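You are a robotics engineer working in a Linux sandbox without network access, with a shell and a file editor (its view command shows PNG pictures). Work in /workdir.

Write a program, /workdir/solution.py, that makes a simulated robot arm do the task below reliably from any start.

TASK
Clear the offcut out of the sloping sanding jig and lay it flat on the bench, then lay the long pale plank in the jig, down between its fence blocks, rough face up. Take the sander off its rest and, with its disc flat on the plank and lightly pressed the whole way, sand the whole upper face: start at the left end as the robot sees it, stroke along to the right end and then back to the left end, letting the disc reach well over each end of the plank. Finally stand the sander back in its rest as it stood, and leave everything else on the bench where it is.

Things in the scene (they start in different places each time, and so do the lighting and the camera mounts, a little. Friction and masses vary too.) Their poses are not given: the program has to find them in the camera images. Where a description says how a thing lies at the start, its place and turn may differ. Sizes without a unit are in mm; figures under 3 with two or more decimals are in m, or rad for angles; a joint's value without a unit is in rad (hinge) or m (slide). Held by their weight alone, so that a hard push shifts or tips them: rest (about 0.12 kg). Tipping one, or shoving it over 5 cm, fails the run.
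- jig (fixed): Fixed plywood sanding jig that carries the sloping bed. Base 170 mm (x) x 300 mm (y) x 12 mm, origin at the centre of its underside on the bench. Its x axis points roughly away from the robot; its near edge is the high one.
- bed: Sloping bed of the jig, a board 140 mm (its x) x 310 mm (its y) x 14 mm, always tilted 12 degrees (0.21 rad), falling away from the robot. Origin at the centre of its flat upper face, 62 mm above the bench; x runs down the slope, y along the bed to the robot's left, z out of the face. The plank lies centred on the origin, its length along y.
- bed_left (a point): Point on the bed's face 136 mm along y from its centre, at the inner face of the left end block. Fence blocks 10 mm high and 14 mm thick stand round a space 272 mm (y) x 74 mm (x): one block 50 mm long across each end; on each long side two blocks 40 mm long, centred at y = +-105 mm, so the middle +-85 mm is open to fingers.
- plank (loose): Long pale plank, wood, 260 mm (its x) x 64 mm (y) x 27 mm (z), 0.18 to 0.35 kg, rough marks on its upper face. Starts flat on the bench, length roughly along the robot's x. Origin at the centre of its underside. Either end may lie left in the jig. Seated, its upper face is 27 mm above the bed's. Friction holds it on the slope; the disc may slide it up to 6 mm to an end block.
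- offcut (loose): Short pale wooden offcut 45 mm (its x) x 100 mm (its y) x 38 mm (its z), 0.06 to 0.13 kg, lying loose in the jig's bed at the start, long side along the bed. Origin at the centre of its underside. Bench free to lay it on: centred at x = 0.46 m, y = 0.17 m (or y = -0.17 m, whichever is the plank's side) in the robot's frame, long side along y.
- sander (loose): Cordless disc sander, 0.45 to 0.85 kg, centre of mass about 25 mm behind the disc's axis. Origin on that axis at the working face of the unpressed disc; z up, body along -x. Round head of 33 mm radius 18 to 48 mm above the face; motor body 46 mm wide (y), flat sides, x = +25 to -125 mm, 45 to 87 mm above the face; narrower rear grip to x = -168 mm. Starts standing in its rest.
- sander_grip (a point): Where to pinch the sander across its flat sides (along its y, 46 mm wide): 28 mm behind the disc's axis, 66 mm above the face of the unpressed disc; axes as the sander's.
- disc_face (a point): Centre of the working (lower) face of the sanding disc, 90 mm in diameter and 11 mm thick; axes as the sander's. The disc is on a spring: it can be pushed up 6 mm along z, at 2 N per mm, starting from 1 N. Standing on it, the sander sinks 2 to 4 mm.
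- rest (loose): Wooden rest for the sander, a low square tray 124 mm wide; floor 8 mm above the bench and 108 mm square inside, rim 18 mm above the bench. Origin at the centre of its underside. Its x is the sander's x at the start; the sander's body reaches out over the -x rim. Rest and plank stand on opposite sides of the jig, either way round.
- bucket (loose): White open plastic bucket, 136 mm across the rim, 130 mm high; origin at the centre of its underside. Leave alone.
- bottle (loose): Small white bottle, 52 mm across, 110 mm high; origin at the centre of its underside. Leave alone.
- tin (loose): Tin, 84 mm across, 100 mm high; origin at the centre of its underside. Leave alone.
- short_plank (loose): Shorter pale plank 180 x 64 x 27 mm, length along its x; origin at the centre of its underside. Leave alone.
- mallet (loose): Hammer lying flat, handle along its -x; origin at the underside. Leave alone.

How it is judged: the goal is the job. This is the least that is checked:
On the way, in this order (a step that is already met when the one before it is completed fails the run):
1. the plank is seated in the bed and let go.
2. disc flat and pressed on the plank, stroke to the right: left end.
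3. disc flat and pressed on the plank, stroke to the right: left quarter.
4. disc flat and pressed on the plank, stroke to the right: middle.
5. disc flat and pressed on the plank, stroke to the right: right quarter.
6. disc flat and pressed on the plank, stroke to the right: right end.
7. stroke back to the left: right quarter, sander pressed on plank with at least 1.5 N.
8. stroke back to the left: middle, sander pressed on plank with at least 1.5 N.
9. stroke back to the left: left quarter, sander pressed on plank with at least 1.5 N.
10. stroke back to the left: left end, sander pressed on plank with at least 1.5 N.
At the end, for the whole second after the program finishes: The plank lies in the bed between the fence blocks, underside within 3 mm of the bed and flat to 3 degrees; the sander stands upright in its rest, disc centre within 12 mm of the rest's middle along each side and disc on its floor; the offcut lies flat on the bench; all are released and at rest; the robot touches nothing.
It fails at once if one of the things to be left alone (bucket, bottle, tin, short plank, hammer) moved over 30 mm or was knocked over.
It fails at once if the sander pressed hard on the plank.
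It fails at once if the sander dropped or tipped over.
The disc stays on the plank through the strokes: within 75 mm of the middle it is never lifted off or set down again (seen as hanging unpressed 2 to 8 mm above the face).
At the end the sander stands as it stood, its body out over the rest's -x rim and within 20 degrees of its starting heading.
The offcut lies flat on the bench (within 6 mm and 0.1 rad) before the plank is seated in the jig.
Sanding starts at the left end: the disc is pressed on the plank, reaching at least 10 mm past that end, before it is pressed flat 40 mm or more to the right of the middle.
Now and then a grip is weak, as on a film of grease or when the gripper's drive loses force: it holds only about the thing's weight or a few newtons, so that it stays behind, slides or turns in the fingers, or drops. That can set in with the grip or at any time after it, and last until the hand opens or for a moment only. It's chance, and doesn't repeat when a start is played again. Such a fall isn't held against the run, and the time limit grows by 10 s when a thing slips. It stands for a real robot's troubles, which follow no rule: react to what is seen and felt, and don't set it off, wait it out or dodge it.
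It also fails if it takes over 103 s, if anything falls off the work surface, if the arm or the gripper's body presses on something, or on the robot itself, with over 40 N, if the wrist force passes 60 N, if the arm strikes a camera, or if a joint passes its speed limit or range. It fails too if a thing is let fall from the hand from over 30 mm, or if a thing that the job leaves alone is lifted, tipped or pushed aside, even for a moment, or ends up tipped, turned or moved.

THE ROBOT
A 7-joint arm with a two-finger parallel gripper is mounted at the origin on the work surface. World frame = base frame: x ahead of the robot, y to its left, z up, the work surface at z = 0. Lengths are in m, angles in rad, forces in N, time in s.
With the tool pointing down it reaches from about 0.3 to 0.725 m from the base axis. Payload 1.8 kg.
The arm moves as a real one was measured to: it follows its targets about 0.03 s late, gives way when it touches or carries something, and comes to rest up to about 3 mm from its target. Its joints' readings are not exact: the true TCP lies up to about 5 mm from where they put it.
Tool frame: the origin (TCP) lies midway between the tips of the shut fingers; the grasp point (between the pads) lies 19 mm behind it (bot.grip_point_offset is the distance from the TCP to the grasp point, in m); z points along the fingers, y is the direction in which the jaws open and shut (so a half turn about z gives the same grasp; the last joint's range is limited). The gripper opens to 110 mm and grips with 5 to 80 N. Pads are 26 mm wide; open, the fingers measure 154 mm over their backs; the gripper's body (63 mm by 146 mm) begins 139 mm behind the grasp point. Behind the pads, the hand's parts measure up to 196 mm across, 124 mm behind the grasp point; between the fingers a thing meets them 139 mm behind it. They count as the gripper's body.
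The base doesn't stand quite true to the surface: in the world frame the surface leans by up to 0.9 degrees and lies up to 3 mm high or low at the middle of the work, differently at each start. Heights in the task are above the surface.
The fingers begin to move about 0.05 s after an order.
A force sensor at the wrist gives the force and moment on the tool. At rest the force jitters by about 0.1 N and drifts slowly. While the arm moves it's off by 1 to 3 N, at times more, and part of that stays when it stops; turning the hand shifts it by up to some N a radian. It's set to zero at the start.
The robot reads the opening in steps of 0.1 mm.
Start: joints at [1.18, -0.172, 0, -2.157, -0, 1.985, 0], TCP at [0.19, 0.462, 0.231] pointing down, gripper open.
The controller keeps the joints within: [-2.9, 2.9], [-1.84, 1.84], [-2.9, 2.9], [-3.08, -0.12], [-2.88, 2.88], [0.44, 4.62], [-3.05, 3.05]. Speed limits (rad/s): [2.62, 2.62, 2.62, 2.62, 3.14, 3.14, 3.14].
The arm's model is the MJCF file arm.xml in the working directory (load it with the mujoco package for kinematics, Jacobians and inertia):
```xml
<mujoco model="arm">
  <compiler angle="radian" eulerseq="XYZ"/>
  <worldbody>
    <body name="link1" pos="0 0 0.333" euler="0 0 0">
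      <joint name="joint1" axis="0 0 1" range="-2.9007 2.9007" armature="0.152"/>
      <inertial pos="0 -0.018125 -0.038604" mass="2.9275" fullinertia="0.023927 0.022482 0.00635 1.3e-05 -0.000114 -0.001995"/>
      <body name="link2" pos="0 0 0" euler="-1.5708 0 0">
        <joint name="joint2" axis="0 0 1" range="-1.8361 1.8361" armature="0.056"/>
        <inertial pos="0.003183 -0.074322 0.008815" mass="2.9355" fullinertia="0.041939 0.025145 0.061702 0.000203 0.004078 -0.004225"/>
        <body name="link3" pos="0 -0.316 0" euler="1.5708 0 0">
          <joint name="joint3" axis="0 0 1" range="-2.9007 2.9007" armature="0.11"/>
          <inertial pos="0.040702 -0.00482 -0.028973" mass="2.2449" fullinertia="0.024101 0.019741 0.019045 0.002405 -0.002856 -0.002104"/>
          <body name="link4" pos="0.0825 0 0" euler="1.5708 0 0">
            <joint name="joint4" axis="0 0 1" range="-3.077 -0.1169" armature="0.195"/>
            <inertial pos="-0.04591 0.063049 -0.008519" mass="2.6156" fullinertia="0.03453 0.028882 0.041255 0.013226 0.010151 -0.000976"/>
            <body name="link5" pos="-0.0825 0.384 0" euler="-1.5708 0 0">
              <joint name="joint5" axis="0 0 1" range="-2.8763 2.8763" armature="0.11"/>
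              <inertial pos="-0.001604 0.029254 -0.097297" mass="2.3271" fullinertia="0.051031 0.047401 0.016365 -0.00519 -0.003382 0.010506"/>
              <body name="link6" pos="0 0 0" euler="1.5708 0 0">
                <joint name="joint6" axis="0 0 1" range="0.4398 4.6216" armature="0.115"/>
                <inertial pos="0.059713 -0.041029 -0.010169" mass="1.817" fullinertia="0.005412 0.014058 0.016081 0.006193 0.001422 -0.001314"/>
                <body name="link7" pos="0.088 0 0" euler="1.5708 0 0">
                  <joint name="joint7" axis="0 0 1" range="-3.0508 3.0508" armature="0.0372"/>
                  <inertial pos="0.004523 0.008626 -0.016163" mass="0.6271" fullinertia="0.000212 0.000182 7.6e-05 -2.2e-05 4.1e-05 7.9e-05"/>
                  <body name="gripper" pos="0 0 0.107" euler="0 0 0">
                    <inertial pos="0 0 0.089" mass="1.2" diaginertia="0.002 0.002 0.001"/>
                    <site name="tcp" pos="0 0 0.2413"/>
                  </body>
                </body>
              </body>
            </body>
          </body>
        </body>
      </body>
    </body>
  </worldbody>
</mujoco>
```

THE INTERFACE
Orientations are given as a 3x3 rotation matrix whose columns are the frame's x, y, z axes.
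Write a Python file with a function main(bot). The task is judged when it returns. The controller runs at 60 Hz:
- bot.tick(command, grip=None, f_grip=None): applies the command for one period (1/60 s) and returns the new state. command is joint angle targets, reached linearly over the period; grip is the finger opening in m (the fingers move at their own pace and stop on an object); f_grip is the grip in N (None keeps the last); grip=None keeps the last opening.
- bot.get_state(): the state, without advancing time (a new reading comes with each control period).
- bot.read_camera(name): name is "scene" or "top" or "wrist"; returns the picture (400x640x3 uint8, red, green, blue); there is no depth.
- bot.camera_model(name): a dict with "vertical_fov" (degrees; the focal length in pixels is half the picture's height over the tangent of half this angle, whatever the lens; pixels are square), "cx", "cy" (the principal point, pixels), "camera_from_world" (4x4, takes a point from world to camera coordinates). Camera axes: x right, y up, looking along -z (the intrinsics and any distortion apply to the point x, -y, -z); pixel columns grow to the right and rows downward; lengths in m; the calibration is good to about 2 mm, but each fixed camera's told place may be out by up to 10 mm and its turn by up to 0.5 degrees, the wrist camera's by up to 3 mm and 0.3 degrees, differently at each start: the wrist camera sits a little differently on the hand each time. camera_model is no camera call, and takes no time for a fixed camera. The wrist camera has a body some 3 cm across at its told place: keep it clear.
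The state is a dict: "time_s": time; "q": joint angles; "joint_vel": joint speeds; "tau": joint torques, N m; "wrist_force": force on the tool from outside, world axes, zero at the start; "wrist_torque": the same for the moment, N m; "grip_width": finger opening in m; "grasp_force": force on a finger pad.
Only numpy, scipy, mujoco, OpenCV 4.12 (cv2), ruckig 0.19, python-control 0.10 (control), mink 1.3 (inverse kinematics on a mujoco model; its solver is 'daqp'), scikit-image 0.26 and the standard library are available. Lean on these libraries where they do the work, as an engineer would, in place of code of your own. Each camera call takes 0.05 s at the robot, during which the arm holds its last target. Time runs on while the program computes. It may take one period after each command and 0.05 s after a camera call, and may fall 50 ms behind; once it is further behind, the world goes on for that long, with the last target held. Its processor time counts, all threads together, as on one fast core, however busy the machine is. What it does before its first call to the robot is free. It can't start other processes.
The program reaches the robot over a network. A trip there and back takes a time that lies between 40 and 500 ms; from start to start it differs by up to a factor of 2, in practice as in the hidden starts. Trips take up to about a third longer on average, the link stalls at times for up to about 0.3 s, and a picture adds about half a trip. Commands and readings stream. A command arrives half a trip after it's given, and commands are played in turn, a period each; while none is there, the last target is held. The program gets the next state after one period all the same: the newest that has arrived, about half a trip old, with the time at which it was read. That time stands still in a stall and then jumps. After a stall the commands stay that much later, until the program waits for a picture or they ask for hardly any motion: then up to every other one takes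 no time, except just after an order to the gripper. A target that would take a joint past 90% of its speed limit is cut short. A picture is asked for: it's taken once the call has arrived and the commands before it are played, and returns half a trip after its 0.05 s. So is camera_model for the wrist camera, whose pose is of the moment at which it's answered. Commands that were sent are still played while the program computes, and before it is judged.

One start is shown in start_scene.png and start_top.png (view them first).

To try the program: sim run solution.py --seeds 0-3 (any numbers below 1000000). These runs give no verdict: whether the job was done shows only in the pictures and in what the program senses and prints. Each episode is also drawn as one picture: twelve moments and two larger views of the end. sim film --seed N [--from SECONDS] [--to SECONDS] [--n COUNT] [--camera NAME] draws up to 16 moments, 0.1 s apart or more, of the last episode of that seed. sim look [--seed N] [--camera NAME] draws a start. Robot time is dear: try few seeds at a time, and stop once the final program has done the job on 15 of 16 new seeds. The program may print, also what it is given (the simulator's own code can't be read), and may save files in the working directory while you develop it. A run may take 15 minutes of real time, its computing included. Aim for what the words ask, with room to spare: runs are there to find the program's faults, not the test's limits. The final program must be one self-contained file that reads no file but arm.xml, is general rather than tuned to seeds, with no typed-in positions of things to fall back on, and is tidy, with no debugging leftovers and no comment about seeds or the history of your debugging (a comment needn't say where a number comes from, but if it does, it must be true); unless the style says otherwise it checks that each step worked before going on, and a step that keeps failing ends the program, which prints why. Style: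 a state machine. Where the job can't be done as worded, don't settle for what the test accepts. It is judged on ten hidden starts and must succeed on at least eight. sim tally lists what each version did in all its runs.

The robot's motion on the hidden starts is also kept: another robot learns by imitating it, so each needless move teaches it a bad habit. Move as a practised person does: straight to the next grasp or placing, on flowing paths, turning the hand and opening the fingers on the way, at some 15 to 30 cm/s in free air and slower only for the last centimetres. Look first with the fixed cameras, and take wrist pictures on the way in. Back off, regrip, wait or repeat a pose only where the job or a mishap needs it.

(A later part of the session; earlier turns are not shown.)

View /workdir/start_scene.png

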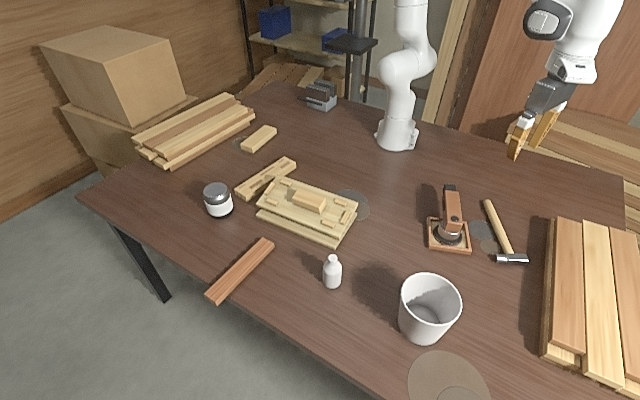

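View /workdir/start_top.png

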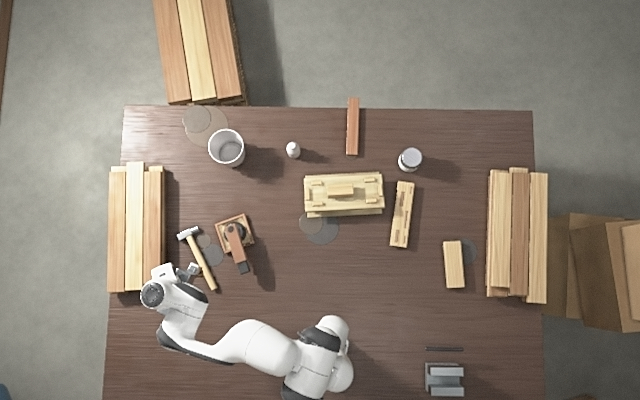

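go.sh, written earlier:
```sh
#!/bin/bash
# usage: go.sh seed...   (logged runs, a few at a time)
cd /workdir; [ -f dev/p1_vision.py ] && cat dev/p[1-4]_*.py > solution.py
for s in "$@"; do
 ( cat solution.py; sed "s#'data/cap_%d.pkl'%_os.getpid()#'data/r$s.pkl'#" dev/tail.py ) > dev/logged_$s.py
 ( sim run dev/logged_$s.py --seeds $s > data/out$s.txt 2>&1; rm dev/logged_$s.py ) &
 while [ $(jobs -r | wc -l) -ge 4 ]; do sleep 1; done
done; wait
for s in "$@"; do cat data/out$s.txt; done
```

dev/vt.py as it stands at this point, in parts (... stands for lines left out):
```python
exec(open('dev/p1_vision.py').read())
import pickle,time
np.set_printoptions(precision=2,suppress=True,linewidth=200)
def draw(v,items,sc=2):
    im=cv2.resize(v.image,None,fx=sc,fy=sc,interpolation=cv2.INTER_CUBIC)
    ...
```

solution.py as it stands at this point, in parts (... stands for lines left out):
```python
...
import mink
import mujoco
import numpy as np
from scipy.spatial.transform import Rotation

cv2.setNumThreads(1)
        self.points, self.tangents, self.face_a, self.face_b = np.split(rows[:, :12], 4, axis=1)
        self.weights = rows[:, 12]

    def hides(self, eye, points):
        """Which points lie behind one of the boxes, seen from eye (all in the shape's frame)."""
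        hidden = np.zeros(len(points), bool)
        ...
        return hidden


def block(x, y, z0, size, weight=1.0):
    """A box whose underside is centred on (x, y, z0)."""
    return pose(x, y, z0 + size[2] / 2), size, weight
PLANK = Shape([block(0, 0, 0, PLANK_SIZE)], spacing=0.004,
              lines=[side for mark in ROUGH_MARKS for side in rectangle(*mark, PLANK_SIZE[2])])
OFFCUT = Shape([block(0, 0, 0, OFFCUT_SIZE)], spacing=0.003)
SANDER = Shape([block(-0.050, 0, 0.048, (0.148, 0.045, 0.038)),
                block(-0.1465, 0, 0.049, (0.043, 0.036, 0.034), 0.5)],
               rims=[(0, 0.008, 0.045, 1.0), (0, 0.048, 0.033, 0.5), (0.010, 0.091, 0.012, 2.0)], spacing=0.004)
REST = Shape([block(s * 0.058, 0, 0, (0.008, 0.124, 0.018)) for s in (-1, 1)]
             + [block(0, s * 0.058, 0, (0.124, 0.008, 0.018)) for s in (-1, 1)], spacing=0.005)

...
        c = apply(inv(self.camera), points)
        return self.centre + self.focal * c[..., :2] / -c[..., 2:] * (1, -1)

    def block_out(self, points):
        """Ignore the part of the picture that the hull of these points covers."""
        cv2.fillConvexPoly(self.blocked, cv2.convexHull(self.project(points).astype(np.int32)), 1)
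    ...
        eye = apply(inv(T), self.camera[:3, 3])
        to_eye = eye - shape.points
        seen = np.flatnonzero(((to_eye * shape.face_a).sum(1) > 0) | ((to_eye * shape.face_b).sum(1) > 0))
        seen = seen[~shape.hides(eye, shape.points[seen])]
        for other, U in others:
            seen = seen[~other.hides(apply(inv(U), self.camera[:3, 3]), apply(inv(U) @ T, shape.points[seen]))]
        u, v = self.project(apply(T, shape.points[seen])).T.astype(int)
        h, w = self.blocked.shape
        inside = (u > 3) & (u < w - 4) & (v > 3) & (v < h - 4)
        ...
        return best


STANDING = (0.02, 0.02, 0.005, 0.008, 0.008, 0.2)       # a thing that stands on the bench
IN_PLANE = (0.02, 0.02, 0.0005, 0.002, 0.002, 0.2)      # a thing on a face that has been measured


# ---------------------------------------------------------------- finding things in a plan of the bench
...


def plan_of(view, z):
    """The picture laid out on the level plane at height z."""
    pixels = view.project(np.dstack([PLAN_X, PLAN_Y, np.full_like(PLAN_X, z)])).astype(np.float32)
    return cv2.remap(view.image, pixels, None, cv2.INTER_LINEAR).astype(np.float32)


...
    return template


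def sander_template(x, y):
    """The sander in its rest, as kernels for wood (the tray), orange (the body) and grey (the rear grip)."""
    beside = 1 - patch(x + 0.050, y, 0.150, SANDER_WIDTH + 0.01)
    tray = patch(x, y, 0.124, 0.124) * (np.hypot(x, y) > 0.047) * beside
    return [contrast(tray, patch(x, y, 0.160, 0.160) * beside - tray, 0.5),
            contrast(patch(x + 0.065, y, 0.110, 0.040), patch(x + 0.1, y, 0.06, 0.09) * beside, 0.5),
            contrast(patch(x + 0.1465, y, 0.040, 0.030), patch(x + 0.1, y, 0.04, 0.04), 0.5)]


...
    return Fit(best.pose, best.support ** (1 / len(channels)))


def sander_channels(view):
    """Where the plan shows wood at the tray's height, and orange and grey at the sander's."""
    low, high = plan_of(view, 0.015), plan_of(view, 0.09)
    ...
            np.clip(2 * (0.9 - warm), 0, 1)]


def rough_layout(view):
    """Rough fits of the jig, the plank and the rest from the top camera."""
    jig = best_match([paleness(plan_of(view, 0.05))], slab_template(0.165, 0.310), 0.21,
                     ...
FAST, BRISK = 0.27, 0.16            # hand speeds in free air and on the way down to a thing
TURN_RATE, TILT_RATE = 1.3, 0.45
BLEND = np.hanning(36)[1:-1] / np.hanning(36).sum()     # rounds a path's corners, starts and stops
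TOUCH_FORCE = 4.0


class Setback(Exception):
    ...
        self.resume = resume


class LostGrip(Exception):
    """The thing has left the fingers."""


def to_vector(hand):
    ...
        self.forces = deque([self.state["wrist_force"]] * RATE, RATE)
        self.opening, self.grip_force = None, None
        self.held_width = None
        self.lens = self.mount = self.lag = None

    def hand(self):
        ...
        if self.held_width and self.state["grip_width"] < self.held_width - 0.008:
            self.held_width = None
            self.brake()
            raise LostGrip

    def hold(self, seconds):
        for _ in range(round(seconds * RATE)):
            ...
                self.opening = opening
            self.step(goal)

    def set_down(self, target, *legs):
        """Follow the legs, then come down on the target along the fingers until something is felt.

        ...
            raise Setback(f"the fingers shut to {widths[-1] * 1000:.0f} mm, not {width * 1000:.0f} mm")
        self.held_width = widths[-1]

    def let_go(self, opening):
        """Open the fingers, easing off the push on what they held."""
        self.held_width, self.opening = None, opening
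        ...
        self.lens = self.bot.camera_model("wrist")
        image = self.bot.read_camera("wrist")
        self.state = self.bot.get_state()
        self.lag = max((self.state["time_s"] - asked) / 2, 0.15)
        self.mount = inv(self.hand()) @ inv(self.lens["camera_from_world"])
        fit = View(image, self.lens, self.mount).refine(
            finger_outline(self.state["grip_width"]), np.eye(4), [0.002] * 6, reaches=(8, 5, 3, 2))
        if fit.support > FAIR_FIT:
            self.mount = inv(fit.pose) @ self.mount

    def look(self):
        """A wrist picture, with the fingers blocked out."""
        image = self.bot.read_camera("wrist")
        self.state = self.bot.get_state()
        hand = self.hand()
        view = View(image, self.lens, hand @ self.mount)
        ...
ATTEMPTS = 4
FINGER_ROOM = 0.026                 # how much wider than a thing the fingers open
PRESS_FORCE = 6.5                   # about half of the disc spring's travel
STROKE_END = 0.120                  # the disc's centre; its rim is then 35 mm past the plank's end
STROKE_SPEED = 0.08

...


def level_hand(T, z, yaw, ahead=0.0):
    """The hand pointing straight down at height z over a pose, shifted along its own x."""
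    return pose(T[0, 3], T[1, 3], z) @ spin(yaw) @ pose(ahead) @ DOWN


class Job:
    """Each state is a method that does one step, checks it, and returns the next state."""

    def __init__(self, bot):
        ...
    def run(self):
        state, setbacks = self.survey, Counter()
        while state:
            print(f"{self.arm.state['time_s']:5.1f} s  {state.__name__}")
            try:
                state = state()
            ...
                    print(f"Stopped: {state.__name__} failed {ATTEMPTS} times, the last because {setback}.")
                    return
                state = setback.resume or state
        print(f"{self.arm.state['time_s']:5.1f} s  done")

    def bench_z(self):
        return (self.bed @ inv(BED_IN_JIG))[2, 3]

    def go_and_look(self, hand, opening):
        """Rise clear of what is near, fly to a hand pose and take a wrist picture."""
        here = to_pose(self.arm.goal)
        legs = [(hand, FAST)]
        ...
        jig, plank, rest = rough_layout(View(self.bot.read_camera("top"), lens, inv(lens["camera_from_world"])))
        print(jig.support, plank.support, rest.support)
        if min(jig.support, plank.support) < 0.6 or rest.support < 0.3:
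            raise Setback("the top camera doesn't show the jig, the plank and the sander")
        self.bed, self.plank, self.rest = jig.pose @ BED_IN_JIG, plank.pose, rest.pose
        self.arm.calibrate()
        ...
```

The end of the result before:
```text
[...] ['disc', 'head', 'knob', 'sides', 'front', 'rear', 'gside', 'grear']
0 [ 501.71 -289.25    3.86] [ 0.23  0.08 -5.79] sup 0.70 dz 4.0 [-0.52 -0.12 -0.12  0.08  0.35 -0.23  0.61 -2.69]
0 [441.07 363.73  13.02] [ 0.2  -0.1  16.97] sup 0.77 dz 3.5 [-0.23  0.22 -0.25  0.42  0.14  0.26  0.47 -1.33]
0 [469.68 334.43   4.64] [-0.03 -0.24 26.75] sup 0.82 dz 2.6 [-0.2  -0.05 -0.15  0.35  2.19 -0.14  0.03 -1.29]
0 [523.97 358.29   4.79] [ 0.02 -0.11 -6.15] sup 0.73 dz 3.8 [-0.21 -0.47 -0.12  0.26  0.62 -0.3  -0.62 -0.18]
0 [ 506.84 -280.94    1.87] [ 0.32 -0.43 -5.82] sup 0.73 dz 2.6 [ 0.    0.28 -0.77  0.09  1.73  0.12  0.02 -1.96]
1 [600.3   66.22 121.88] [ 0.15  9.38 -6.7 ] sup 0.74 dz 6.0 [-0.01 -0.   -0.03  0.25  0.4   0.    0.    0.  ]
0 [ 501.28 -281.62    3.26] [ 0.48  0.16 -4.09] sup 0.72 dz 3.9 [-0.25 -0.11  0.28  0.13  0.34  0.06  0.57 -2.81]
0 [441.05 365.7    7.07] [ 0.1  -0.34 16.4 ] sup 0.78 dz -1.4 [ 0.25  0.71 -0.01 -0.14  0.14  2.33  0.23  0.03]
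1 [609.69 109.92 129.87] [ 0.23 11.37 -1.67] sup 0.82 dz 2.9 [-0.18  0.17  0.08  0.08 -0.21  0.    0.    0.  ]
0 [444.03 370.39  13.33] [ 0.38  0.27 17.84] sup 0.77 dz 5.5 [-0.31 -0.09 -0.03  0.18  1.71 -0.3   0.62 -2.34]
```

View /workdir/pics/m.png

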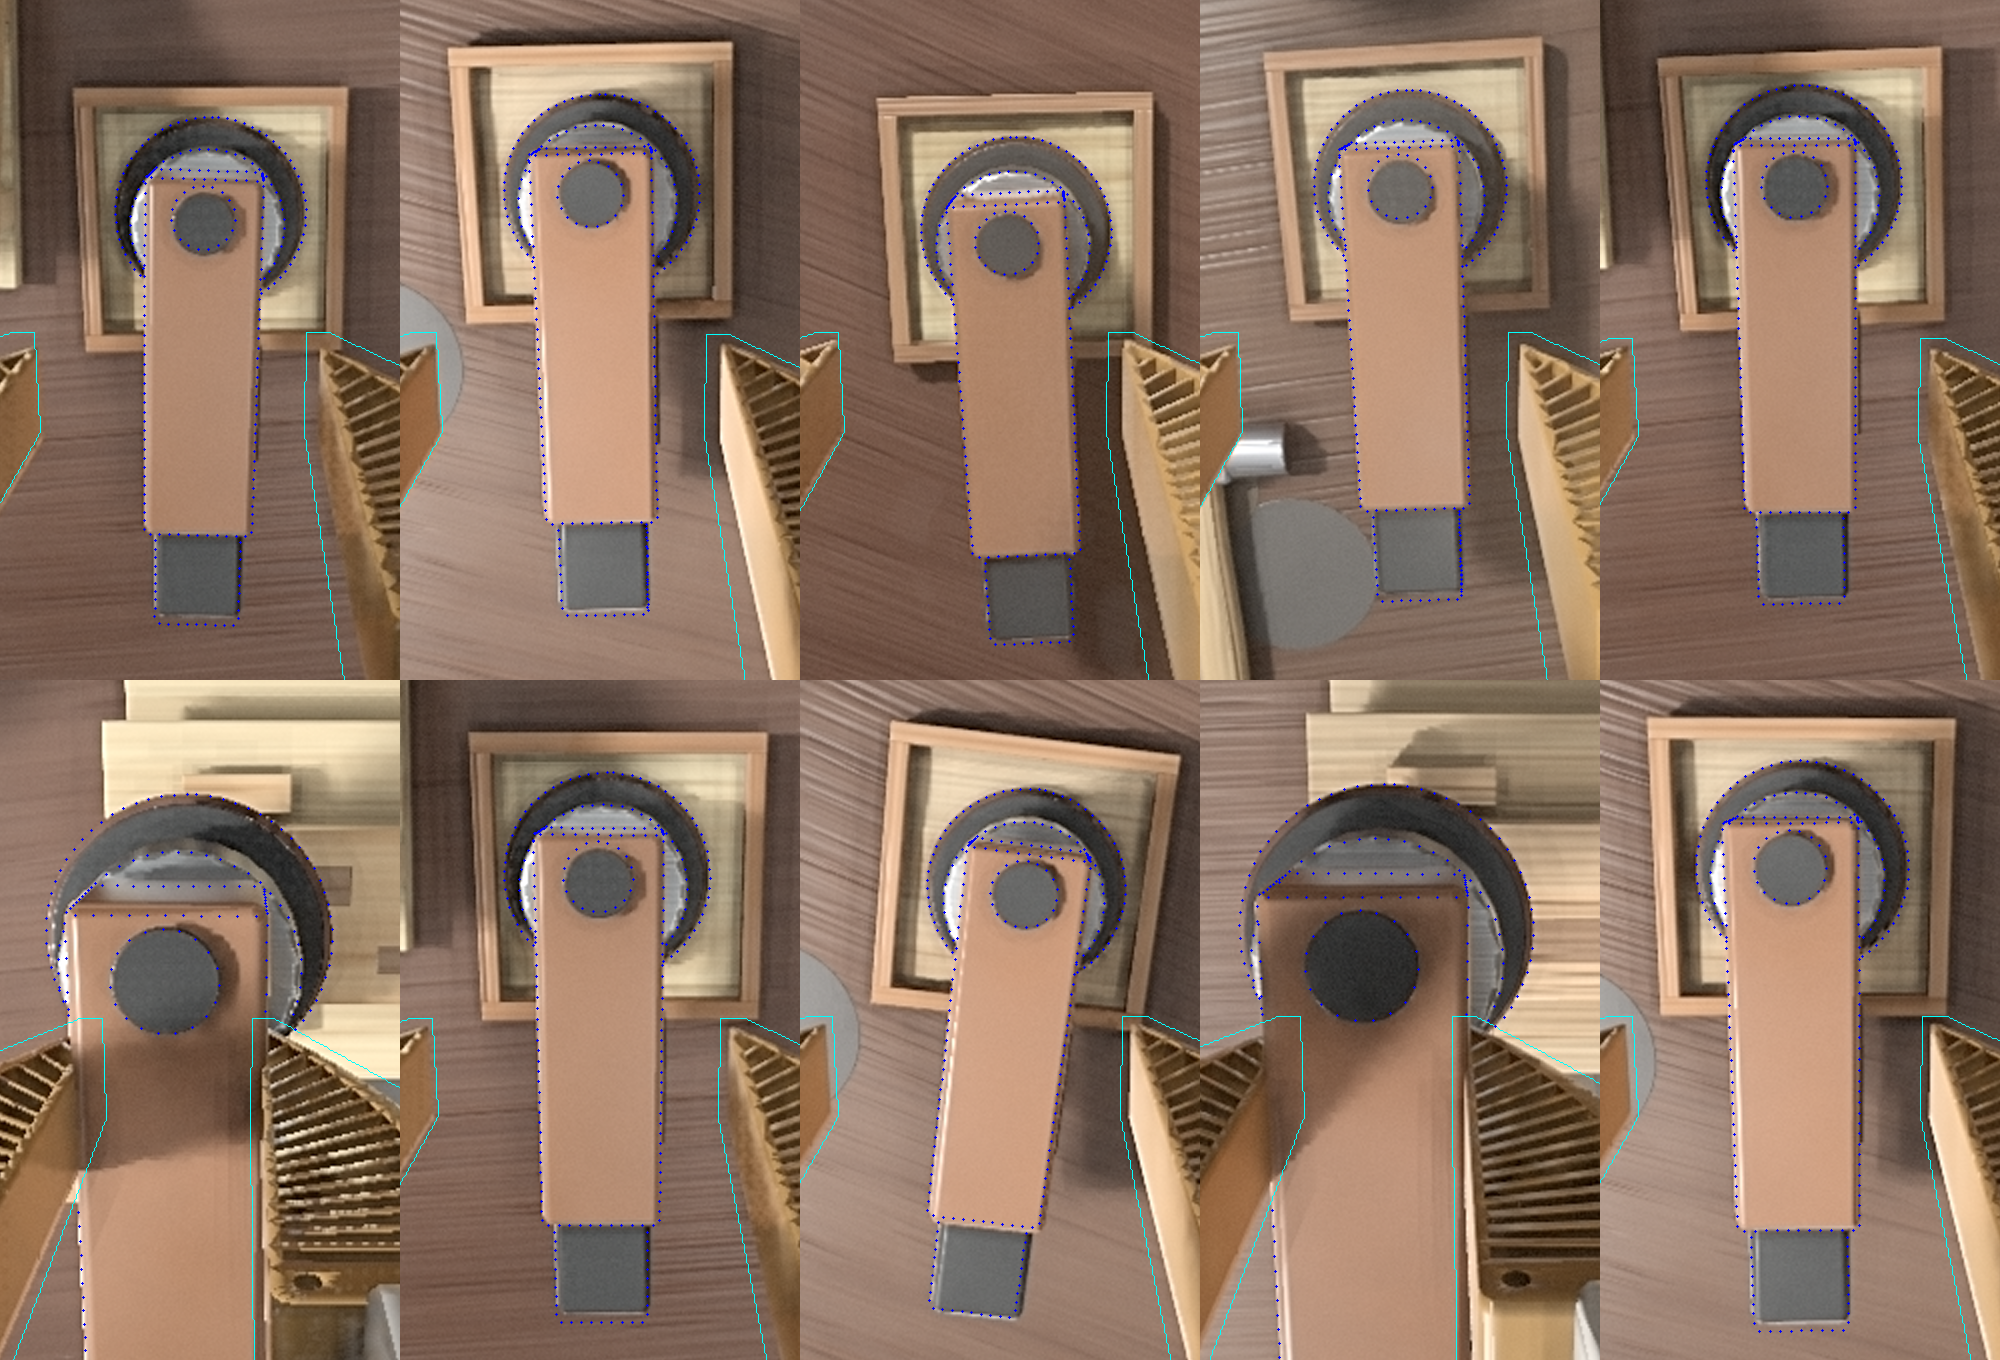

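```bash
cd /workdir; python - <<'E'
s=open('dev/p1_vision.py').read()
a=s.index('    def hides(');b=s.index('def block(')
s=s[:a]+'''    def clear_share(self, starts, ends):
        """How much of each ray is run before it enters a box (all in the shape's frame)."""
        share = np.ones(len(ends))
        for to_box, half in self.boxes:
            start = apply(to_box, starts)
            ray = apply(to_box, ends) - start + 1e-12
            a, b = (3e-4 - half - start) / ray, (half - 3e-4 - start) / ray
            enter, leave = np.minimum(a, b).max(1), np.maximum(a, b).min(1)
            share = np.where(enter < leave, np.minimum(share, enter), share)
        return share


'''+s[b:]
s=s.replace('''        seen = seen[~shape.hides(eye, shape.points[seen])]
        for other, U in others:
            seen = seen[~other.hides(apply(inv(U), self.camera[:3, 3]), apply(inv(U) @ T, shape.points[seen]))]
''','''        for other, U in [(shape, T), *others]:
            seen = seen[other.clear_share(apply(inv(U) @ T, eye), apply(inv(U) @ T, shape.points[seen])) == 1]
''')
a=s.index('SANDER = Shape');b=s.index('REST = Shape')
s=s[:a]+'''SANDER = Shape([block(-0.050, 0, 0.048, (0.148, 0.045, 0.038), 0),
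                block(-0.1465, 0, 0.053, (0.043, 0.0372, 0.026), 0.5)],
               lines=rectangle(-0.050, 0, 0.148, 0.0454, 0.086)[:3],
               rims=[(0, 0.008, 0.0448, 1.0), (0, 0.048, 0.033, 0.5), (0.010, 0.091, 0.012, 2.0)], spacing=0.004)
'''+s[b:]
s=s.replace('''STANDING = (0.02, 0.02, 0.005, 0.008, 0.008, 0.2)       # a thing that stands on the bench
IN_PLANE = (0.02, 0.02, 0.0005, 0.002, 0.002, 0.2)      # a thing on a face that has been measured
''','''# How far a guess may be out: three slides and three turns in the thing's frame.
STANDING = (0.02, 0.02, 0.005, 0.008, 0.008, 0.2)       # on the bench
IN_PLANE = (0.02, 0.02, 0.0005, 0.002, 0.002, 0.2)      # on a face that has been measured
FALLEN = (0.02, 0.02, 0.01, 0.05, 0.05, 0.2)            # wherever it came to rest
PINCHED = (0.01, 0.002, 0.01, 0.005, 0.1, 0.005)        # between the fingers
''')
s=s.replace('from scipy.spatial.transform import Rotation','from scipy.optimize import linprog')
open('dev/p1_vision.py','w').write(s)
s=open('dev/vt.py').read();s=s.replace('import pickle,time','import pickle,time\nfrom scipy.spatial.transform import Rotation');open('dev/vt.py','w').write(s)

s=open('dev/p2_plan.py').read()
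s=s.replace('''def sander_template(x, y):
    """The sander in its rest, as kernels for wood (the tray), orange (the body) and grey (the rear grip)."""''','''def sander_template(x, y):
    """The sander, as kernels for orange (its body), grey (its rear grip) and wood (its rest)."""''')
s=s.replace('''    return [contrast(tray, patch(x, y, 0.160, 0.160) * beside - tray, 0.5),
            contrast(patch(x + 0.065, y, 0.110, 0.040), patch(x + 0.1, y, 0.06, 0.09) * beside, 0.5),
            contrast(patch(x + 0.1465, y, 0.040, 0.030), patch(x + 0.1, y, 0.04, 0.04), 0.5)]''','''    return [contrast(patch(x + 0.065, y, 0.110, 0.040), patch(x + 0.1, y, 0.06, 0.09) * beside, 0.5),
            contrast(patch(x + 0.1465, y, 0.040, 0.030), patch(x + 0.1, y, 0.04, 0.04), 0.5),
            contrast(tray, patch(x, y, 0.160, 0.160) * beside - tray, 0.5)]''')
a=s.index('def sander_channels');b=s.index('def rough_layout')
s=s[:a]+'''def sander_channels(view, z=0.0):
    """Where the plan shows orange, grey and wood, at the heights they have if the sander stands at z."""
    low, high = plan_of(view, z + 0.015), plan_of(view, z + 0.09)
    bench = np.median((low[..., 0] - low[..., 2])[low[..., 0] > 0])
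    wood, warm = ((plan[..., 0] - plan[..., 2]) / bench for plan in (low, high))
    redder = (high[..., 0] - 2 * high[..., 1] + high[..., 2]) / bench
    return [np.clip(3 * (warm - 1.1), 0, 1) * np.clip(4 * redder + 0.5, 0, 1),
            np.clip(2 * (0.9 - warm), 0, 1) * (high[..., 0] > 0), np.clip(2 * (wood - 1.1), 0, 1)]


def timber_channels(view, z, jig_hue):
    """Where the plan shows solid pale wood, which is pinker than the jig's plywood."""
    plan = plan_of(view, z)
    pinker = hue(plan) - jig_hue
    yellow = np.log((plan[..., 1] + 1) / (plan[..., 2] + 1))
    return [np.clip((pinker - 0.015) / 0.03, 0, 1) * np.clip((0.2 - pinker) / 0.05, 0, 1)
            * np.clip((yellow - 0.14) / 0.05, 0, 1)]


def hue(colours):
    """Higher towards red, lower towards yellow, whatever the brightness."""
    return np.log(colours + 1) @ np.float32([1, -2, 1])


def settled(T, length, width, bench_z, scenery):
    """The pose in which a slab at T's place and heading lies on the bench and the scenery."""
    level = pose(T[0, 3], T[1, 3], bench_z) @ spin(heading(T))
    grid = np.array(list(product(np.linspace(-0.5, 0.5, 27) * length, np.linspace(-0.5, 0.5, 9) * width, [0.0])))
    ground = np.zeros(len(grid))
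    for shape, U in scenery:
        starts, ends = (apply(inv(U) @ level, grid + (0, 0, z)) for z in (0.2, 0.0))
        ground = np.maximum(ground, 0.2 * (1 - shape.clear_share(starts, ends)))
    # It lies in the plane over that ground that is lowest at its middle.
    z, slope_x, slope_y = linprog([1, 0, 0], -np.column_stack([np.ones(len(grid)), grid[:, :2]]), -ground,
                                  bounds=[(0, None), (-0.7, 0.7), (-0.7, 0.7)]).x
    return level @ pose(z=z, turn=(0, -np.arctan(slope_x), 0)) @ pose(turn=(np.arctan(slope_y), 0, 0))


'''+s[b:]
s=s.replace('''    """The picture laid out on the level plane at height z."""
    pixels = view.project(np.dstack([PLAN_X, PLAN_Y, np.full_like(PLAN_X, z)])).astype(np.float32)
    return cv2.remap(view.image, pixels, None, cv2.INTER_LINEAR).astype(np.float32)''','''    """The picture laid out on the level plane at height z; black where it shows nothing."""
    return view.colours(np.dstack([PLAN_X, PLAN_Y, np.full_like(PLAN_X, z)]))''')
open('dev/p2_plan.py','w').write(s)
s=open('dev/p1_vision.py').read()
s=s.replace('''    def block_out(''','''    def colours(self, points):
        """The colours at a 2D array of points; black where the picture doesn't show them."""
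        shown = self.image * (1 - self.blocked[..., None])
        return cv2.remap(shown, self.project(points).astype(np.float32), None, cv2.INTER_LINEAR).astype(np.float32)

    def block_out(''')
open('dev/p1_vision.py','w').write(s)

s=open('dev/p3_arm.py').read()
s=s.replace('''class LostGrip(Exception):
    """The thing has left the fingers."""
''','''class LostGrip(Setback):
    """The thing has left the fingers."""
''')
s=s.replace("            raise LostGrip\n",'            raise LostGrip("it slipped out of the fingers")\n')
a=s.index('    def hold(');b=s.index('    def brake')
s=s[:a]+'''    def settle(self):
        """Hold the goal until the readings show that the hand has come to rest there."""
        trail = deque(maxlen=5)
        for _ in range(2 * RATE):
            self.step(self.goal)
            if trail and self.state["time_s"] == trail[-1][0]:
                continue
            trail.append((self.state["time_s"], self.hand()[:3, 3]))
            places = np.array([place for _, place in trail])
            if (len(trail) == trail.maxlen and np.ptp(places, axis=0).max() < 0.001
                    and np.linalg.norm(places[-1] - self.goal[:3]) < 0.012):
                return

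'''+s[b:]
a=s.index('    def set_down(');b=s.index('    def let_go')
s=s[:a]+'''    def push(self, direction):
        """How much the force along a direction has just risen."""
        return (self.force() - self.force(RATE, 10)) @ direction

    def set_down(self, target, *legs):
        """Follow the legs, then come down on the target along the fingers until something is felt.

        Returns how far short of the target the touch came.
        """
        up = -target[:3, 2]
        trim = np.zeros(6)
        for goal in self.path(*legs, (backed(target, 0.018), BRISK), (backed(target, -0.025), self.creep)):
            self.step(goal + trim)
            error = self.hand()[:3, 3] - target[:3, 3]
            gap = error @ up
            aside = error - gap * up
            if gap > 0.06 or np.linalg.norm(aside) > 0.02:
                continue
            if gap < 0.02:
                trim[:3] -= aside * 0.4 / (self.lag * RATE)
            if self.push(up) > TOUCH_FORCE * (1 if gap < 0.015 else 1.8):
                return gap
        raise Setback("nothing was felt under the load")

    def bed_down(self, target):
        """Loosen the grip and go on down, so that a thing that is askew in the fingers turns flat."""
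        self.grip_force = LOOSE_GRIP
        up, start = -target[:3, 2], self.force(RATE, 20)
        for goal in self.path((target, self.creep)):
            self.step(goal)
            if (self.force() - start) @ up > 3 * TOUCH_FORCE:
                return

    def grasp(self, target, width, force):
        """Come down on a grasp pose and shut the fingers on a thing of this width."""
        self.opening = width + FINGER_ROOM
        path = self.path((backed(target, 0.045), FAST), (backed(target, 0.008), BRISK), (target, 0.05))
        for goal in path[:-6]:
            self.step(goal)
            if self.push(-target[:3, 2]) > 2 * TOUCH_FORCE:
                self.let_go(self.opening)
                raise Setback("the fingers struck something")
        self.opening, self.grip_force = 0.0, force
        for goal in path[-6:]:
            self.step(goal)
        self.await_grip(width)
        self.firm_grip()

    def await_grip(self, width):
        widths = deque(maxlen=5)
        for _ in range(2 * RATE):
            self.step(self.goal)
            widths.append(self.state["grip_width"])
            if widths[-1] < width + 0.008 and len(widths) == widths.maxlen and np.ptp(widths) < 4e-4:
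                break
        if abs(widths[-1] - width) > 0.011:
            self.let_go(width + FINGER_ROOM)
            raise LostGrip(f"the fingers shut to {widths[-1] * 1000:.0f} mm, not {width * 1000:.0f} mm")
        self.held_width = widths[-1]

    def firm_grip(self):
        """Take a fresh grip on a thing that is still supported, if the pads feel too little force."""
        if self.state["grasp_force"] < self.grip_force / 2:
            print("         the grip feels weak: taking a fresh one")
            width = self.held_width
            self.let_go(width + FINGER_ROOM)
            self.opening = 0.0
            self.await_grip(width)

'''+s[b:]
s=s.replace('''        self.lag = max((self.state["time_s"] - asked) / 2, 0.15)
''','''        self.lag = max((self.state["time_s"] - asked) / 2, 0.15)
        self.creep = min(0.022, 0.005 / self.lag)
''').replace("self.mount = self.lag = None","self.mount = self.lag = self.creep = None")
s=s.replace('''fingers blocked out."""
''','''fingers blocked out."""
        self.settle()
''')
s=s.replace("TOUCH_FORCE = 4.0\n","TOUCH_FORCE = 3.5\nLOOSE_GRIP = 6.0\nFINGER_ROOM = 0.028                 # how much wider than a thing the fingers open\n")
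open('dev/p3_arm.py','w').write(s)
E
cat > dev/p4_job.py <<'E'


# ---------------------------------------------------------------- the job

ATTEMPTS = 4
PRESS_FORCE = 6.5                   # about half of the disc spring's travel
STROKE_END = 0.120                  # the disc's centre; its rim is then 35 mm past the plank's end
STROKE_SPEED = 0.08


@dataclass
class Thing:
    """Something to be picked up."""
    shape: Shape
    size: tuple             # the face it stands on (x, y), and its height
    grasp: np.ndarray       # the hand's pose in the thing's frame
    width: float
    grip_force: float
    pose: np.ndarray = None
    in_hand: np.ndarray = None


def level_hand(T, z, yaw, ahead=0.0):
    """The hand pointing straight down at height z over a pose, shifted along its own x."""
    return pose(T[0, 3], T[1, 3], z) @ spin(yaw) @ pose(ahead) @ DOWN


def best_fit(fits):
    """The first clear fit, or else the best one."""
    best = None
    for fit in fits:
        if best is None or fit.support > best.support:
            best = fit
        if best.support > CLEAR_FIT:
            break
    return best


def trusted(fit, name, resume=None):
    if fit.support < FAIR_FIT:
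        raise Setback(f"the {name} isn't clear in the wrist picture", resume)
    return fit.pose


class Job:
    """Each state is a method that does one step, checks it, and returns the next state."""

    def __init__(self, bot):
        self.bot = bot
        self.arm = Arm(bot)
        self.offcut = Thing(OFFCUT, OFFCUT_SIZE, pose(z=0.010) @ spin(np.pi / 2) @ DOWN, OFFCUT_SIZE[0], 30)
        self.plank = Thing(PLANK, PLANK_SIZE, pose(z=0.005) @ DOWN, PLANK_SIZE[1], 45)
        self.sander = Thing(SANDER, (0.07, 0.07, 0.087), pose(*SANDER_GRIP) @ pose(z=-0.014) @ DOWN, SANDER_WIDTH, 65)
        self.bed = self.rest = self.jig_hue = None
        self.sanded = False
        # Where the job goes on when a thing isn't in the fingers as it should be.
        self.after_loss = {self.take_offcut: self.seek_offcut, self.lay_offcut: self.seek_offcut,
                           self.take_plank: self.seek_plank, self.seat_plank: self.seek_plank,
                           self.take_sander: self.seek_sander, self.touch_plank: self.seek_sander,
                           self.stroke: self.seek_sander, self.rest_sander: self.seek_sander}

    def run(self):
        state, setbacks = self.survey, Counter()
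        while state:
            print(f"{self.arm.state['time_s']:5.1f} s  {state.__name__}")
            try:
                state = state()
            except Setback as setback:
                print(f"         {setback}")
                setbacks[state] += 1
                if setbacks[state] >= ATTEMPTS:
                    print(f"Stopped: {state.__name__} failed {ATTEMPTS} times, the last time because {setback}.")
                    return
                state = setback.resume or (state if self.arm.held_width else self.after_loss.get(state, state))
        print(f"{self.arm.state['time_s']:5.1f} s  done")

    # Moves and looks that the states share.

    def bench_z(self):
        return (self.bed @ inv(BED_IN_JIG))[2, 3]

    def here(self):
        return to_pose(self.arm.goal)

    def go_and_look(self, hand, opening):
        """Rise clear of what is near, fly to a hand pose and take a wrist picture."""
        legs, here = [(hand, FAST)], self.here()
        if here[2, 3] < 0.15:
            legs.insert(0, (backed(here, max(0.11 - here[2, 3], 0.05)), FAST))
        self.arm.move(*legs, opening=opening)
        return self.arm.look()

    def nearer_turn(self, hand):
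        """A hand pose or its half turn, whichever the wrist gets to more easily."""
        return min((hand, hand @ spin(np.pi)),
                   key=lambda T: abs(heading(T) - self.arm.goal[5]) + 10 * (abs(heading(T)) > 2.2))

    def pick_up(self, thing, target):
        self.arm.grasp(target, thing.width, thing.grip_force)
        # The fingers centre the thing and square it to the pads.
        seen = inv(target) @ thing.pose
        thing.in_hand = pose(*((inv(self.arm.hand()) @ thing.pose)[:3, 3] * (1, 0, 1)))
        thing.in_hand[:3, :3] = seen[:3, :3]

    def put_down(self, thing, target, *legs):
        """Set a wooden thing down and let go. Returns whether it touched where it should."""
        as_planned = self.arm.set_down(target, *legs) < 0.007
        if not as_planned:
            print("         it touched down early")
            self.arm.bed_down(target)
        self.arm.let_go(thing.width + 0.02)
        thing.pose = target @ thing.in_hand
        return as_planned

    def seek(self, thing, name):
        """Find a thing that has left the fingers, wherever near the hand it has come to rest."""
        hand = self.arm.hand()
        reach = np.hypot(*hand[:2, 3])
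        over = pose(*(hand[:2, 3] * min(1, 0.62 / reach)))
        view = self.go_and_look(level_hand(over, 0.28, heading(hand), 0.03), 0.11)
        return trusted(best_fit(self.fallen_fits(view, thing, hand)), name)

    def fallen_fits(self, view, thing, hand):
        """Fits of a fallen thing: found by its colour, then laid in the mind's eye on what is there."""
        scenery = [(BED, self.bed), (REST, self.rest)]
        scenery += [(other.shape, other.pose) for other in (self.offcut, self.plank) if other is not thing]
        near = np.hypot(PLAN_X - hand[0, 3], PLAN_Y - hand[1, 3]) < 0.27
        guesses = []
        for z in self.bench_z() + np.array([0.0, 0.035, 0.07, 0.095]):
            if thing is self.sander:
                match = best_match([channel * near for channel in sander_channels(view, z)[:2]], sander_template,
                                   0.18, np.radians(np.arange(-90, 91, 6)))
            else:
                channels = timber_channels(view, z + thing.size[2], self.jig_hue)
                match = best_match([channels[0] * near], slab_template(*thing.size[:2]), 0.17,
                                   np.radians(np.arange(-90, 90, 5)))
            for dx, dy in ((0, 0), (0.015, 0), (-0.015, 0), (0, 0.015), (0, -0.015)):
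                moved = pose(dx, dy)
                guess = inv(moved) @ settled(moved @ match.pose, *thing.size[:2], self.bench_z(), scenery)
                if abs(guess[2, 3] - z) < 0.03 and not any(np.allclose(guess, g, atol=0.004) for _, g in guesses):
                    guesses.append((match.support - abs(dx + dy), guess))
        for _, guess in sorted(guesses, key=lambda entry: -entry[0])[:8]:
            for end in (0, np.pi) if thing is self.plank else (0,):
                yield view.locate(thing.shape, guess @ spin(end), 0.014, 0.1, FALLEN, heights=(0,))

    def look_at_sander_in_hand(self):
        """Take a wrist picture, and allow for any slide or turn of the sander in the fingers."""
        view = self.arm.look()
        hand = self.arm.hand()
        about_grip = pose(z=-self.bot.grip_point_offset)
        guesses = (hand @ pose(z=z) @ about_grip @ pose(turn=(0, turn, 0)) @ inv(about_grip) @ self.sander.in_hand
                   for turn in (0, 0.1, -0.1, 0.2, -0.2) for z in (0, 0.01, 0.02, 0.03))
        fit = best_fit(view.locate(SANDER, guess, (0.012, 0.003), 0, PINCHED, heights=(0,)) for guess in guesses)
        seen = inv(hand) @ trusted(fit, "sander")
        change = inv(self.sander.in_hand) @ seen
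        print('change', change[:3, 3], tilt(change), fit.support)
        if np.linalg.norm(change[:3, 3]) > 0.005 or tilt(change) > 0.035:
            print("         the sander has shifted in the fingers")
            self.sander.in_hand = seen

    def plank_is_seated(self, bed):
        offset = inv(bed) @ self.plank.pose
        corners = apply(offset, np.array(list(product((-0.5, 0.5), (-0.5, 0.5), [0]))) * PLANK_SIZE)
        print('seated', offset[:3, 3], corners[:, 2])
        return outside(corners[:, 0], corners[:, 1], 0.074, 0.272).max() < 0.0025 and corners[:, 2].max() < 0.006

    # The states.

    def survey(self):
        lens = self.bot.camera_model("top")
        jig, plank, rest = rough_layout(View(self.bot.read_camera("top"), lens, inv(lens["camera_from_world"])))
        if min(jig.support, plank.support) < 0.6 or rest.support < 0.3:
            raise Setback("the top camera doesn't show the jig, the plank and the sander")
        self.bed, self.plank.pose, self.rest = jig.pose @ BED_IN_JIG, plank.pose, rest.pose
        self.arm.calibrate()
        return self.find_jig

    def find_jig(self):
        view = self.go_and_look(level_hand(self.bed, 0.24, heading(self.bed) + np.pi / 2, 0.025), 0.085)
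        bed = trusted(view.locate(BED, self.bed, 0.032, 0.08, STANDING), "jig")
        # The top camera's error is much the same all over the bench.
        correction = pose(*(bed - self.bed)[:3, 3])
        self.bed, self.plank.pose, self.rest = bed, correction @ self.plank.pose, correction @ self.rest
        margins = np.array([[(x, y, 0) for y in np.linspace(-0.14, 0.14, 30)] for x in (-0.06, 0.06)])
        colours = view.colours(apply(bed, margins))
        self.jig_hue = np.median(hue(colours[colours[..., 0] > 0]))
        self.offcut.pose = trusted(view.locate(OFFCUT, bed, (0.016, 0.08), 0.2, IN_PLANE, heights=(0,)),
                                   "offcut", self.seek_offcut)
        return self.take_offcut

    def take_offcut(self):
        self.pick_up(self.offcut, self.nearer_turn(self.offcut.pose @ self.offcut.grasp))
        return self.lay_offcut

    def lay_offcut(self):
        spot = offcut_spot(self.bed, self.plank.pose)
        target = self.nearer_turn(pose(*spot, self.bench_z()) @ self.offcut.grasp)
        clear = self.bench_z() + 0.115
        lifted = backed(self.here(), max(clear - self.here()[2, 3], 0.045))
        if self.put_down(self.offcut, target, (lifted, BRISK), (at_height(target, clear), FAST)):
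            return self.find_plank
        return self.seek_offcut

    def seek_offcut(self):
        self.offcut.pose = T = self.seek(self.offcut, "offcut")
        corners = apply(T, np.array(list(product((-0.5, 0, 0.5), (-0.5, 0, 0.5), [0]))) * OFFCUT_SIZE)
        on_bench = corners[:, 2].max() < self.bench_z() + 0.014 and tilt(T) < 0.1
        in_the_way = outside(*local_xy(self.plank.pose, corners[:, 0], corners[:, 1]), 0.05, 0.14).min() < 0.005
        return self.find_plank if on_bench and not in_the_way else self.take_offcut

    def find_plank(self):
        guess = self.plank.pose
        view = self.go_and_look(level_hand(guess, 0.16, heading(guess), 0.01), self.plank.width + FINGER_ROOM)
        fit = best_fit(view.locate(PLANK, guess @ spin(end), 0.028, 0.1, STANDING) for end in (0, np.pi))
        self.plank.pose = trusted(fit, "plank", self.seek_plank)
        return self.take_plank

    def take_plank(self):
        self.pick_up(self.plank, self.nearer_turn(self.plank.pose @ self.plank.grasp))
        return self.seat_plank

    def seat_plank(self):
        here = self.here()
        # The far end swings in towards the jig, away from the things at the back of the bench.
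        inwards = np.sign(self.bed[1, 3] - here[1, 3])
        target = min((self.bed @ spin(turn) @ inv(self.plank.in_hand) for turn in (np.pi / 2, -np.pi / 2)),
                     key=lambda T: abs(heading(T) - heading(here) - 0.7 * inwards))
        lifted = pose(-0.02) @ at_height(here, max(self.bench_z() + 0.12, here[2, 3] + 0.04))
        self.put_down(self.plank, target, (lifted, FAST), (backed(target, 0.055), FAST))
        return self.check_plank

    def check_plank(self):
        guess = self.plank.pose
        view = self.go_and_look(level_hand(guess, 0.2, heading(self.here()), 0.015), None)
        bed = trusted(view.locate(BED, self.bed, 0.008, 0.015, STANDING, [(PLANK, guess)]), "jig", self.seek_plank)
        fit = view.locate(PLANK, bed @ inv(self.bed) @ guess, 0.012, 0.06, (0.02, 0.02, 0.004, 0.03, 0.03, 0.2))
        self.plank.pose = trusted(fit, "plank", self.seek_plank)
        self.bed = bed
        if not self.plank_is_seated(bed):
            raise Setback("the plank isn't down between the fence blocks", self.take_plank)
        return self.find_sander

    def seek_plank(self):
        self.plank.pose = self.seek(self.plank, "plank")
        return self.find_sander if self.plank_is_seated(self.bed) else self.take_plank

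    def find_sander(self):
        self.locate_sander_in_rest(0.19, 0.028, 0.2)
        return self.take_sander

    def locate_sander_in_rest(self, height, span, turn):
        standing = pose(z=REST_FLOOR - SANDER_SINK)
        view = self.go_and_look(level_hand(self.rest, height, heading(self.rest), -0.035), SANDER_WIDTH + 0.034)
        sander = trusted(view.locate(SANDER, self.rest @ standing, span, turn, STANDING), "sander", self.seek_sander)
        guess = pose(z=self.rest[2, 3] - sander[2, 3]) @ sander if self.sanded else sander @ inv(standing)
        self.rest = trusted(view.locate(REST, guess, 0.02, 0.08, STANDING, [(SANDER, sander)]), "rest")
        self.sander.pose = sander

    def take_sander(self):
        self.pick_up(self.sander, self.sander.pose @ self.sander.grasp)
        return self.rest_sander if self.sanded else self.touch_plank

    def seek_sander(self):
        self.sander.pose = self.seek(self.sander, "sander")
        return self.take_sander

    def plank_face(self):
        """The middle of the seated plank's upper face, with the bed's axes."""
        x, y, _ = (inv(self.bed) @ self.plank.pose)[:3, 3]
        return self.bed @ pose(x, y, PLANK_SIZE[2])

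    def touch_plank(self):
        left_end = self.plank_face() @ pose(y=STROKE_END)
        hover = left_end @ pose(z=0.035) @ inv(self.sander.in_hand)
        self.arm.move((at_height(self.here(), hover[2, 3]), FAST), (hover, FAST))
        self.look_at_sander_in_hand()
        self.hanging = self.arm.force(5)
        gap = self.arm.set_down(left_end @ inv(self.sander.in_hand))
        print('gap', gap, self.hanging)
        if gap > 0.006:
            raise Setback("the disc touched early")
        return self.stroke

    def stroke(self):
        arm, face, left = self.arm, self.plank_face(), self.here()
        right = pose(*(-2 * STROKE_END * face[:3, 1])) @ left
        up, rise, presses = face[:3, 2], 0.0, []
        for goal in arm.path((right, STROKE_SPEED), (left, STROKE_SPEED)):
            presses.append((arm.force() - self.hanging) @ up)
            rise += np.clip(presses[-1] - PRESS_FORCE, -8, 8) * 2.5e-4 / (arm.lag * RATE)
            rise = np.clip(rise, -0.012, 0.012)
            arm.step(goal + np.r_[rise * up, 0, 0, 0])
        smooth = np.convolve(presses, np.ones(12) / 12, "valid")
        print(f"         pressed with {smooth.min():.1f} to {smooth.max():.1f} N")
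        arm.firm_grip()
        if smooth.min() < 2.0:
            raise Setback("the disc wasn't pressed all the way")
        self.sanded = True
        return self.rest_sander

    def rest_sander(self):
        target = self.rest @ pose(z=REST_FLOOR) @ inv(self.sander.in_hand)
        here = self.here()
        over_rest = np.linalg.norm((here - target)[:2, 3]) < 0.04
        lifted = backed(here, 0.03 if over_rest else max(0.04, self.bench_z() + 0.18 - here[2, 3]))
        gap = self.arm.set_down(target, (lifted, BRISK), (at_height(target, lifted[2, 3]), FAST))
        print('gap', gap)
        if gap > 0.005:
            self.arm.move((backed(self.here(), 0.03), BRISK))
            self.look_at_sander_in_hand()
            raise Setback("the disc touched before it was on the rest's floor")
        self.arm.let_go(SANDER_WIDTH + 0.034)
        return self.check_sander

    def check_sander(self):
        self.locate_sander_in_rest(0.16, 0.02, 0.1)
        offset = inv(self.rest) @ self.sander.pose
        print(offset[:3, 3])
        if np.abs(offset[:2, 3]).max() > 0.011 or abs(heading(offset)) > 0.2:
            raise Setback("the sander doesn't stand in its rest", self.take_sander)
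        return None


def main(bot):
    Job(bot).run()
E
cat dev/p[1-4]_*.py > solution.py; python dev/sm.py | grep -v '   t'; dev/go.sh 0 1 3 4 | grep -v -e drawn -e '1 run' -e printed
```

```text
plank [500.46 302.75   4.92] [ 0.06 -0.14  4.48] sup 1.00
plank [578.35 -49.79  56.91] [-11.77   0.69 -96.27] sup 0.92
plank [ 560.38 -275.86    5.55] [  0.03   0.11 -13.38] sup 0.96
plank [592.21 -11.47  66.17] [12.61 -0.28 88.42] sup 0.83
['disc', 'head', 'knob', 'sides', 'front', 'rear', 'gside', 'grear']
0 [ 501.2  -288.93    2.15] [ 0.33 -0.3  -5.79] sup 0.78 dz 3.1 [ 0.   -0.02 -0.3   0.06  0.    0.1   0.45 -0.65]
0 [441.13 363.73  12.7 ] [ 0.25 -0.19 16.8 ] sup 0.84 dz 3.2 [ 0.    0.26 -0.2   0.32  0.    0.43  0.2  -0.46]
0 [469.75 334.39   4.83] [-0.   -0.32 26.67] sup 0.93 dz 2.8 [ 0.   -0.02 -0.15  0.11  0.   -0.27 -0.22 -0.04]
0 [524.15 358.31   4.25] [-0.03 -0.1  -6.07] sup 0.79 dz 3.4 [ 0.   -0.27  0.59  0.1   0.    0.11 -0.04 -0.6 ]
0 [ 507.33 -281.06    3.07] [ 0.29 -0.18 -5.43] sup 0.78 dz 2.7 [ 0.   -0.08 -1.15  0.1   0.    0.14  0.23 -1.26]
1 [600.58  66.09 121.73] [ 0.08  9.17 -6.72] sup 0.81 dz 12.9 [ 0.   -0.02 -0.02  0.07  0.    0.    0.    0.  ]
0 [ 501.33 -281.48    3.29] [ 0.49 -0.11 -3.96] sup 0.79 dz 3.8 [ 0.   -0.15  0.05  0.04  0.   -0.    0.32 -1.72]
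0 [441.54 365.64  12.65] [ 0.28 -0.24 16.83] sup 0.87 dz 4.3 [ 0.    0.17 -0.11  0.08  0.    0.17  0.51 -0.56]
1 [609.85 109.78 129.31] [ 0.14 11.12 -1.69] sup 0.89 dz -0.9 [0.   0.22 0.12 0.03 0.   0.   0.   0.  ]
0 [443.99 370.57  12.69] [ 0.44  0.16 17.73] sup 0.86 dz 4.9 [ 0.   -0.01  0.08  0.16  0.    0.06  0.37 -1.26]
seed 0: ran (38.15 s, 0.15 s of it while the program computed)
  peaks (forces smoothed over 0.04 s; joint_speed as a share of its limit): {'wrist_N': 12.93, 'joint_speed': 0.44}
      0.0 s  survey
      0.5 s  find_jig
      3.5 s  take_offcut
      5.1 s  lay_offcut
      8.5 s  find_plank
     10.9 s  take_plank
     12.5 s  seat_plank
     15.8 s  check_plank
    seated [-0.0008  0.0001 -0.0013] [-0.0022 -0.0015 -0.0011 -0.0004]
     17.4 s  find_sander
     19.7 s  take_sander
     21.2 s  touch_plank
    change [-0.0013  0.0004 -0.0041] 0.007613994123212416 0.8171206225680934
    gap 0.0013770358141789985 [ 1.0876 -1.5875 -5.8336]
     25.2 s  stroke
             pressed with 5.3 to 10.1 N
     31.7 s  rest_sander
    gap -2.609835536887635e-05
     35.4 s  check_sander
    [0.0007 0.0022 0.0041]
     36.7 s  done
seed 1: ran (37.12 s, 0.05 s of it while the program computed)
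  peaks (forces smoothed over 0.04 s; joint_speed as a share of its limit): {'wrist_N': 10.65, 'joint_speed': 0.54}
      0.0 s  survey
      0.5 s  find_jig
      3.2 s  take_offcut
      4.9 s  lay_offcut
      8.2 s  find_plank
     10.5 s  take_plank
     12.2 s  seat_plank
     15.7 s  check_plank
    seated [-0.0003 -0.0006 -0.0019] [-0.0019 -0.001  -0.0028 -0.002 ]
     17.2 s  find_sander
     19.6 s  take_sander
     21.1 s  touch_plank
    change [ 0.0011  0.0004 -0.0021] 0.012708750774961067 0.8666666666666667
    gap -0.0019954031616141966 [-0.8313  1.1327 -6.5666]
     24.7 s  stroke
             pressed with 5.7 to 7.3 N
     31.2 s  rest_sander
    gap -0.0025593778482358395
     34.5 s  check_sander
    [0.0007 0.0013 0.0043]
     35.7 s  done
seed 3: ran (39.78 s, 0.17 s of it while the program computed)
  peaks (forces smoothed over 0.04 s; joint_speed as a share of its limit): {'wrist_N': 17.46, 'joint_speed': 0.56}
      0.0 s  survey
      0.7 s  find_jig
      4.0 s  take_offcut
      5.8 s  lay_offcut
      9.5 s  find_plank
     12.2 s  take_plank
     13.8 s  seat_plank
     17.4 s  check_plank
    seated [ 0.0009 -0.0003 -0.0024] [-0.0004 -0.0035 -0.0013 -0.0043]
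     19.0 s  find_sander
     21.3 s  take_sander
     22.9 s  touch_plank
    change [ 0.0013  0.0001 -0.001 ] 0.04344932869121645 0.8416988416988417
             the sander has shifted in the fingers
    gap -0.003915846774587574 [ 1.9795 -1.1404 -8.7315]
     26.9 s  stroke
             pressed with 5.4 to 8.0 N
     33.4 s  rest_sander
    gap -0.0020818376582372724
     37.0 s  check_sander
    [0.0026 0.0011 0.0032]
     38.4 s  done
seed 4: ran (41.83 s, 0.07 s of it while the program computed)
  peaks (forces smoothed over 0.04 s; joint_speed as a share of its limit): {'wrist_N': 18.12, 'joint_speed': 0.54}
      0.0 s  survey
      0.6 s  find_jig
      3.8 s  take_offcut
      5.7 s  lay_offcut
      9.2 s  find_plank
     11.7 s  take_plank
     13.4 s  seat_plank
     17.2 s  check_plank
    seated [-0.0004 -0.0023 -0.0018] [-0.0011 -0.0007 -0.0029 -0.0026]
     18.8 s  find_sander
     21.3 s  take_sander
     22.8 s  touch_plank
    change [-0.0001  0.0003 -0.0011] 0.01807469891741338 0.8687258687258688
    gap -0.003508757447889049 [ 0.3906  2.0049 -6.0527]
     27.5 s  stroke
             pressed with 5.9 to 8.3 N
     33.8 s  rest_sander
    gap -0.0028541134413813027
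     38.8 s  check_sander
    [-0.0003  0.0002  0.0044]
     40.4 s  done
```

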